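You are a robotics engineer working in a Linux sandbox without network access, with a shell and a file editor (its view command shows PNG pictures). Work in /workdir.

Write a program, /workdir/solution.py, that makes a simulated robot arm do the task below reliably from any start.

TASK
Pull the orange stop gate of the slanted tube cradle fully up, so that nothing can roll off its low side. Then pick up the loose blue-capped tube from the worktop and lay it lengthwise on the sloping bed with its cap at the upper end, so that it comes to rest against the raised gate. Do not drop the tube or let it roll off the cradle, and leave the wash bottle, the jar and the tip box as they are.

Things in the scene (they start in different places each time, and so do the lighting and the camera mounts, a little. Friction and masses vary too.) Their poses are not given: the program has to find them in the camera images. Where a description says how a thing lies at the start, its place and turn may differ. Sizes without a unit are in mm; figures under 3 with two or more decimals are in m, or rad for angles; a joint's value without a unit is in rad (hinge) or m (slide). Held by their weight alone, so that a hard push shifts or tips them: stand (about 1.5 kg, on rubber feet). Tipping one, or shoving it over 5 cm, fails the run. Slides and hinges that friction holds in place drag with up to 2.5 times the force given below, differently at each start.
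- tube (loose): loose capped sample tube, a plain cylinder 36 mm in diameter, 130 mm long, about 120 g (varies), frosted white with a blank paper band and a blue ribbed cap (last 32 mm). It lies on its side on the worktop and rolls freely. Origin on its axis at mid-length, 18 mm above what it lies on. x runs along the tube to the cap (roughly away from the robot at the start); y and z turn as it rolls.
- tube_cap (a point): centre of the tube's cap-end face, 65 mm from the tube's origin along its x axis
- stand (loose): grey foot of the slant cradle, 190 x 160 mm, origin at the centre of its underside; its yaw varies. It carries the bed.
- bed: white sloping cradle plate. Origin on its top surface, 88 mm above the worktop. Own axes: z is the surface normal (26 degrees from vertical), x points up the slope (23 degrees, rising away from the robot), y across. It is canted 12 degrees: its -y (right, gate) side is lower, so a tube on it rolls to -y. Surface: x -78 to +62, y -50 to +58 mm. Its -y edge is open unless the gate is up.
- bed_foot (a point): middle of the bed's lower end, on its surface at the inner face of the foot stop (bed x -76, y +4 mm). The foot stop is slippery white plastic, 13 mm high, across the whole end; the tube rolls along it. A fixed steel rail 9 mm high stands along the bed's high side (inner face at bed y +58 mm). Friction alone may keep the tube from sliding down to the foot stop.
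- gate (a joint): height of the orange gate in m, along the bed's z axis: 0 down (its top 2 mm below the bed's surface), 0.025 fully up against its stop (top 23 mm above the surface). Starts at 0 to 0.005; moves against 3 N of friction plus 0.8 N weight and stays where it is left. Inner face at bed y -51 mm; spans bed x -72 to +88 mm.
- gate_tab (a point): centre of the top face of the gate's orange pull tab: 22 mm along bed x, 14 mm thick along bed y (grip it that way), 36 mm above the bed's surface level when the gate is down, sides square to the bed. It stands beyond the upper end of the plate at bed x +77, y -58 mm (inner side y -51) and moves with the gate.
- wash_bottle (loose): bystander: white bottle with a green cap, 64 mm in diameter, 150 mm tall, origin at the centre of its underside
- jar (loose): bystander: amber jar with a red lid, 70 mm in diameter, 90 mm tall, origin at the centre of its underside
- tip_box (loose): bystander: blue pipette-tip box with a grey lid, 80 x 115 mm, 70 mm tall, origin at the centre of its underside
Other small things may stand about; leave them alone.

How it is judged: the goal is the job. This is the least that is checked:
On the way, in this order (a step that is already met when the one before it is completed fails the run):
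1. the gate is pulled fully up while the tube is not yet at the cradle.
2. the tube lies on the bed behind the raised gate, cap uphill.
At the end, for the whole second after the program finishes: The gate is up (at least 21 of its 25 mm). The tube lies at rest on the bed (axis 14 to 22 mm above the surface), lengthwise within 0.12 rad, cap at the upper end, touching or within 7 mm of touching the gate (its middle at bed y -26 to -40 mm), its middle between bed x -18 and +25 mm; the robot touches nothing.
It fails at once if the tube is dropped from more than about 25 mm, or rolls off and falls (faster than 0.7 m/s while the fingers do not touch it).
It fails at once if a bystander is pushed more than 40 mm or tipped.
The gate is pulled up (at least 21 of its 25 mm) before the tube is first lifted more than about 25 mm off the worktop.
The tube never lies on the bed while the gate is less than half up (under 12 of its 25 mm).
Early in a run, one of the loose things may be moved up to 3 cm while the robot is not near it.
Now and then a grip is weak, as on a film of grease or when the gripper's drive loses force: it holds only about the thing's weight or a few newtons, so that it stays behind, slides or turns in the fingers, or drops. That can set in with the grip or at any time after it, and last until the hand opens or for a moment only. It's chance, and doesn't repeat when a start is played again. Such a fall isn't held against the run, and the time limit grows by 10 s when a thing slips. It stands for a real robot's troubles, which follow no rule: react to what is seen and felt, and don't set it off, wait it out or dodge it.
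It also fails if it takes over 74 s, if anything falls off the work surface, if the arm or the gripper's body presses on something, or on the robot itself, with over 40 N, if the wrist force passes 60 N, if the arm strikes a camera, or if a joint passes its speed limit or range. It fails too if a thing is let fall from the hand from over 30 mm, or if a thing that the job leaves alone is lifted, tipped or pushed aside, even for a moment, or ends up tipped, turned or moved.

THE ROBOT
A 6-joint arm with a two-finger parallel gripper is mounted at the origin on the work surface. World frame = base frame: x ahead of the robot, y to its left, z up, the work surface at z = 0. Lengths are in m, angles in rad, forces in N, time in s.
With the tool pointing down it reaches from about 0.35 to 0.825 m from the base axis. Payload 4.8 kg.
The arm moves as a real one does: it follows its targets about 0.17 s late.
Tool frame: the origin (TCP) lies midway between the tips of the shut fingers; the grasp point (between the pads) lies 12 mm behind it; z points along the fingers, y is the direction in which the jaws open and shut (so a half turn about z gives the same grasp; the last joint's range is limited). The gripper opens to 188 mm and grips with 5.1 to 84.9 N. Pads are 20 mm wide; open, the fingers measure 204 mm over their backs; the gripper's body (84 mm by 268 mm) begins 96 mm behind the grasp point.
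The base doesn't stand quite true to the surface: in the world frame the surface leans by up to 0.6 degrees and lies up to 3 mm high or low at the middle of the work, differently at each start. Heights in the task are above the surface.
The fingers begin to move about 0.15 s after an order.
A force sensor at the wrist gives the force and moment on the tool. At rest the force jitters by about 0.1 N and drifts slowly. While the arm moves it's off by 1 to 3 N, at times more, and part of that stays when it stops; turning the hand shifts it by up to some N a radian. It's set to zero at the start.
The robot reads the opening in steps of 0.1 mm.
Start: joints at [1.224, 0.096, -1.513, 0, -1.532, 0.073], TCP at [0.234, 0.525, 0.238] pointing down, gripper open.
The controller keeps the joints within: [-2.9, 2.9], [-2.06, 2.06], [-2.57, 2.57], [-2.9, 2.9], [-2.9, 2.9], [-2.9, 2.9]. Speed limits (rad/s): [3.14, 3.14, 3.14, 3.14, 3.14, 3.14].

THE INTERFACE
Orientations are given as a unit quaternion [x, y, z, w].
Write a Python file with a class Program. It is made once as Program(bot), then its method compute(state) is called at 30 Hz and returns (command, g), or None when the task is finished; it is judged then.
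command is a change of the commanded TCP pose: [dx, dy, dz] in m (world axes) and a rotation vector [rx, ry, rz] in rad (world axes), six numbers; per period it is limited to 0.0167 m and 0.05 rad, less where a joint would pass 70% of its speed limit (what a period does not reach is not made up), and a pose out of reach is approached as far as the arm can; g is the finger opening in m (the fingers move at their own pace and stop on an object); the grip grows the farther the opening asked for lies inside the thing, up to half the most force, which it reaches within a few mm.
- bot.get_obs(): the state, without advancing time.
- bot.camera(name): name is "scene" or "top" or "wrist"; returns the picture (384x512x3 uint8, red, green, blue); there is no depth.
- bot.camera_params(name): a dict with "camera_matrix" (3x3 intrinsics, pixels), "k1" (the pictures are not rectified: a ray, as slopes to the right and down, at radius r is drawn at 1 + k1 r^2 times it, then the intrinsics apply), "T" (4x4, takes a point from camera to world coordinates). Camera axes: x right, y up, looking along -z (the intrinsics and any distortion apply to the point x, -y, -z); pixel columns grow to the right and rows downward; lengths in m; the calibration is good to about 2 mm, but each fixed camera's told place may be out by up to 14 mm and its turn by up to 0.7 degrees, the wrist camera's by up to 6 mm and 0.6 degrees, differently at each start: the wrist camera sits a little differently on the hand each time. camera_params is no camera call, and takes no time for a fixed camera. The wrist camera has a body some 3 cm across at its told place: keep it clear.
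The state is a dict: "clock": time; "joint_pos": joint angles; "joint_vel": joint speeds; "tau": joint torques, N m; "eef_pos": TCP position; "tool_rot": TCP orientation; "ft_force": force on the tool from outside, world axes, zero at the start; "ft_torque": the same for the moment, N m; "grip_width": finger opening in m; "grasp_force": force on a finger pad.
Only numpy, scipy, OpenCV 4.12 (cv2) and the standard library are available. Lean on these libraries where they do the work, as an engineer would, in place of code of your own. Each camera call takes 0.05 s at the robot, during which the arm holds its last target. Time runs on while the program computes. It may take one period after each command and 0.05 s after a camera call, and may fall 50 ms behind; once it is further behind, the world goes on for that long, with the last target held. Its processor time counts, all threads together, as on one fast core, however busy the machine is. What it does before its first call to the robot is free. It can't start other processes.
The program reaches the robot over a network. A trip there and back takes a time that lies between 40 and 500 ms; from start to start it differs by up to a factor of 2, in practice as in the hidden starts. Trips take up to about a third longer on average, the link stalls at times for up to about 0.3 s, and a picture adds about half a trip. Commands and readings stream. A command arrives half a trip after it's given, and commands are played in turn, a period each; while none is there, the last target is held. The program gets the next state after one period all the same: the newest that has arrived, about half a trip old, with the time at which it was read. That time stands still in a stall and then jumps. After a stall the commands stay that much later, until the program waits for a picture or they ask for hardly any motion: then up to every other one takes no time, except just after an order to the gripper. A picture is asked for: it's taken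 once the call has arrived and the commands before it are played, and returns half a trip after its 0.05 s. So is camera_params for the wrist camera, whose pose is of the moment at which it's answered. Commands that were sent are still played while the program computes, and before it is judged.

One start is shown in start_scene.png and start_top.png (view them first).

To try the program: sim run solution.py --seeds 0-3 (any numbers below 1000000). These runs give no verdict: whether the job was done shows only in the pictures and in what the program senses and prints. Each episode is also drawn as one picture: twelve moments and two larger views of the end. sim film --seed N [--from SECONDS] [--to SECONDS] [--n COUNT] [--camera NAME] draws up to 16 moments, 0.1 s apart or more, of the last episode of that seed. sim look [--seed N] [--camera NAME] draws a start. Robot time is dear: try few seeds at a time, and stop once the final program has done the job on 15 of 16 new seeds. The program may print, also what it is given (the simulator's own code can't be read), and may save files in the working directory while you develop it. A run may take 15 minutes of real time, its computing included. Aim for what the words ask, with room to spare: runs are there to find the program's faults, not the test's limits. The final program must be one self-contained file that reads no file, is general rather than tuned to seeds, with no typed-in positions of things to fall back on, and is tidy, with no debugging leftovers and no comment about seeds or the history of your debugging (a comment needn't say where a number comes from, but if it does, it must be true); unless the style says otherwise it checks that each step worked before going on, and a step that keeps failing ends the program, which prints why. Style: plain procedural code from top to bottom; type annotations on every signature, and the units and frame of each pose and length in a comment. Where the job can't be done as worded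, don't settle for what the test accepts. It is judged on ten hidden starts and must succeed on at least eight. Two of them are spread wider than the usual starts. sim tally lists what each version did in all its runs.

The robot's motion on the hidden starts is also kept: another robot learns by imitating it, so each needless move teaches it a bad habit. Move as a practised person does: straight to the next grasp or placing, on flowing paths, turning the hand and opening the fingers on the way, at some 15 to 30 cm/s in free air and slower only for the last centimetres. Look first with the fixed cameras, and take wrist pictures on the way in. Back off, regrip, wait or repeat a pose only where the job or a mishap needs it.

View /workdir/start_scene.png

View /workdir/start_top.png

```bash
cd /workdir; ls -la; sim --help; which python python3; python3 -c "import cv2,scipy,numpy;print(cv2.__version__,scipy.__version__,numpy.__version__)"; nproc
```

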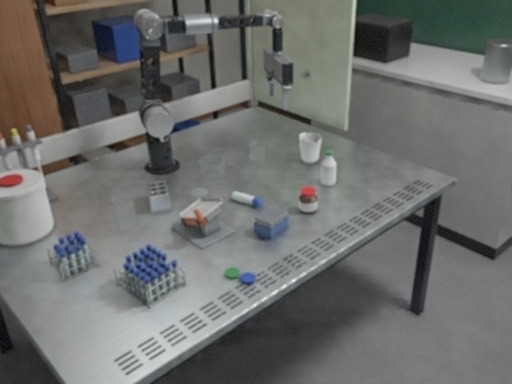

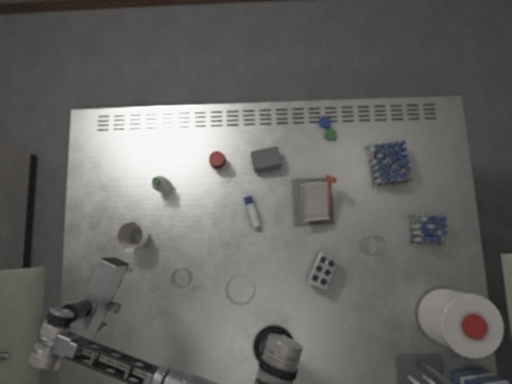

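```text
total 492
drwxr-xr-x  3 agent agent   4096 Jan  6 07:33 .
drwxr-xr-x 23 root  root    4096 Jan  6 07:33 ..
drwxr-xr-x  2 agent agent   4096 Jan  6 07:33 pics
-rw-r--r--  1 agent agent 258267 Jan  1  1970 start_scene.png
-rw-r--r--  1 agent agent 228209 Jan  1  1970 start_top.png
usage: sim [-h] {run,look,film,tally} ...

positional arguments:
  {run,look,film,tally}

options:
  -h, --help            show this help message and exit
/bin/python
/bin/python3
4.12.0 1.16.1 2.3.5
4
```

```bash
cd /workdir; for c in run look film tally; do sim $c --help; done; ls pics; sim tally; python3 -c "import matplotlib; print(matplotlib.__version__)"; pip list 2>/dev/null
```

```bash
cd /workdir; python3 -c "
import cv2
a=cv2.imread('start_scene.png');b=cv2.imread('start_top.png')
print(a.shape)
A=cv2.resize(a[160:280,150:310],None,fx=6,fy=6,interpolation=cv2.INTER_CUBIC)
B=cv2.resize(b[140:260,200:360],None,fx=6,fy=6,interpolation=cv2.INTER_CUBIC)
cv2.imwrite('/tmp/z.png',cv2.vconcat([A,B]))"
```

View /tmp/z.png

```text
usage: sim run [-h] [--seeds SEEDS] [--film] program

positional arguments:
  program

options:
  -h, --help     show this help message and exit
  --seeds SEEDS
  --film
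usage: sim look [-h] [--seed SEED] [--camera CAMERA]

options:
  -h, --help       show this help message and exit
  --seed SEED
  --camera CAMERA
usage: sim film [-h] [--seed SEED] [--from START] [--to STOP] [--n N]
                [--camera CAMERA]

options:
  -h, --help       show this help message and exit
  --seed SEED
  --from START
  --to STOP
  --n N
  --camera CAMERA
usage: sim tally [-h] [program]

positional arguments:
  program

options:
  -h, --help  show this help message and exit
no runs yet
Traceback (most recent call last):
  File "<string>", line 1, in <module>
    import matplotlib; print(matplotlib.__version__)
    ^^^^^^^^^^^^^^^^^
ModuleNotFoundError: No module named 'matplotlib'
```

```text
(384, 512, 3)
```

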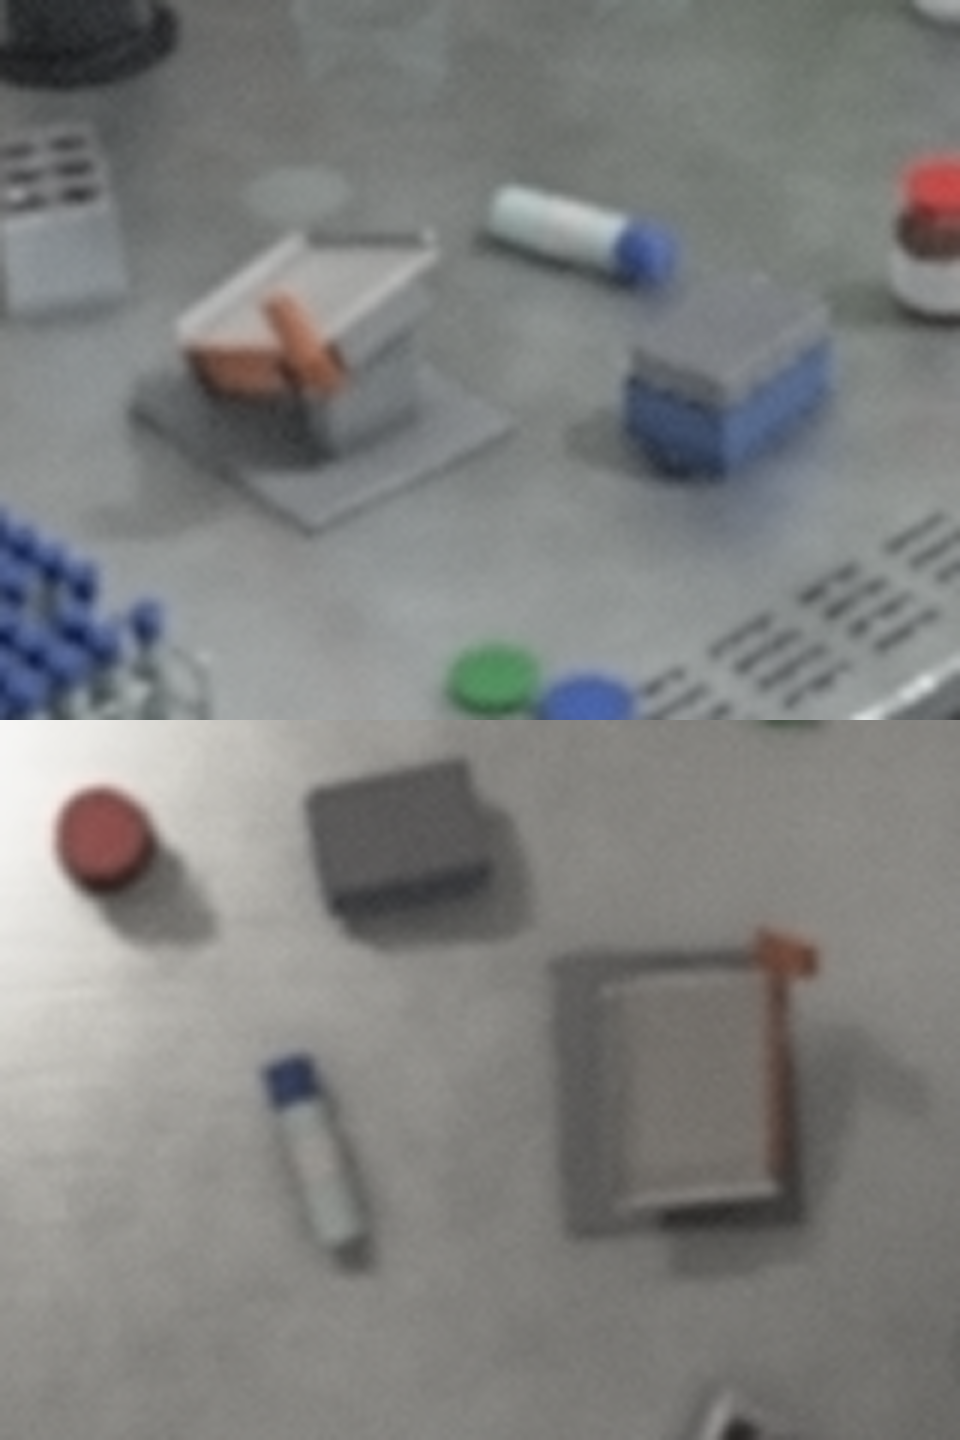

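```bash
cd /workdir; for s in 0 1 2 3 4 5; do for c in scene top; do sim look --seed $s --camera $c; done; done; sim look --seed 0 --camera wrist; ls pics
```

```text
picture: /workdir/pics/look_1.png
picture: /workdir/pics/look_2.png
picture: /workdir/pics/look_3.png
picture: /workdir/pics/look_4.png
picture: /workdir/pics/look_5.png
picture: /workdir/pics/look_6.png
picture: /workdir/pics/look_7.png
picture: /workdir/pics/look_8.png
picture: /workdir/pics/look_9.png
picture: /workdir/pics/look_10.png
picture: /workdir/pics/look_11.png
picture: /workdir/pics/look_12.png
picture: /workdir/pics/look_13.png
look_1.png
look_10.png
look_11.png
look_12.png
look_13.png
look_2.png
look_3.png
look_4.png
look_5.png
look_6.png
look_7.png
look_8.png
look_9.png
```

```bash
cd /workdir; python3 -c "
import cv2
I=[cv2.imread(f'pics/look_{i}.png') for i in range(1,14)]
print([i.shape for i in I])
rows=[cv2.hconcat(I[4*k:4*k+4]) for k in range(3)]
cv2.imwrite('/tmp/z.png',cv2.vconcat(rows))"
```

View /tmp/z.png

View /workdir/pics/look_13.png

```text
[(384, 512, 3), (384, 512, 3), (384, 512, 3), (384, 512, 3), (384, 512, 3), (384, 512, 3), (384, 512, 3), (384, 512, 3), (384, 512, 3), (384, 512, 3), (384, 512, 3), (384, 512, 3), (384, 512, 3)]
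```

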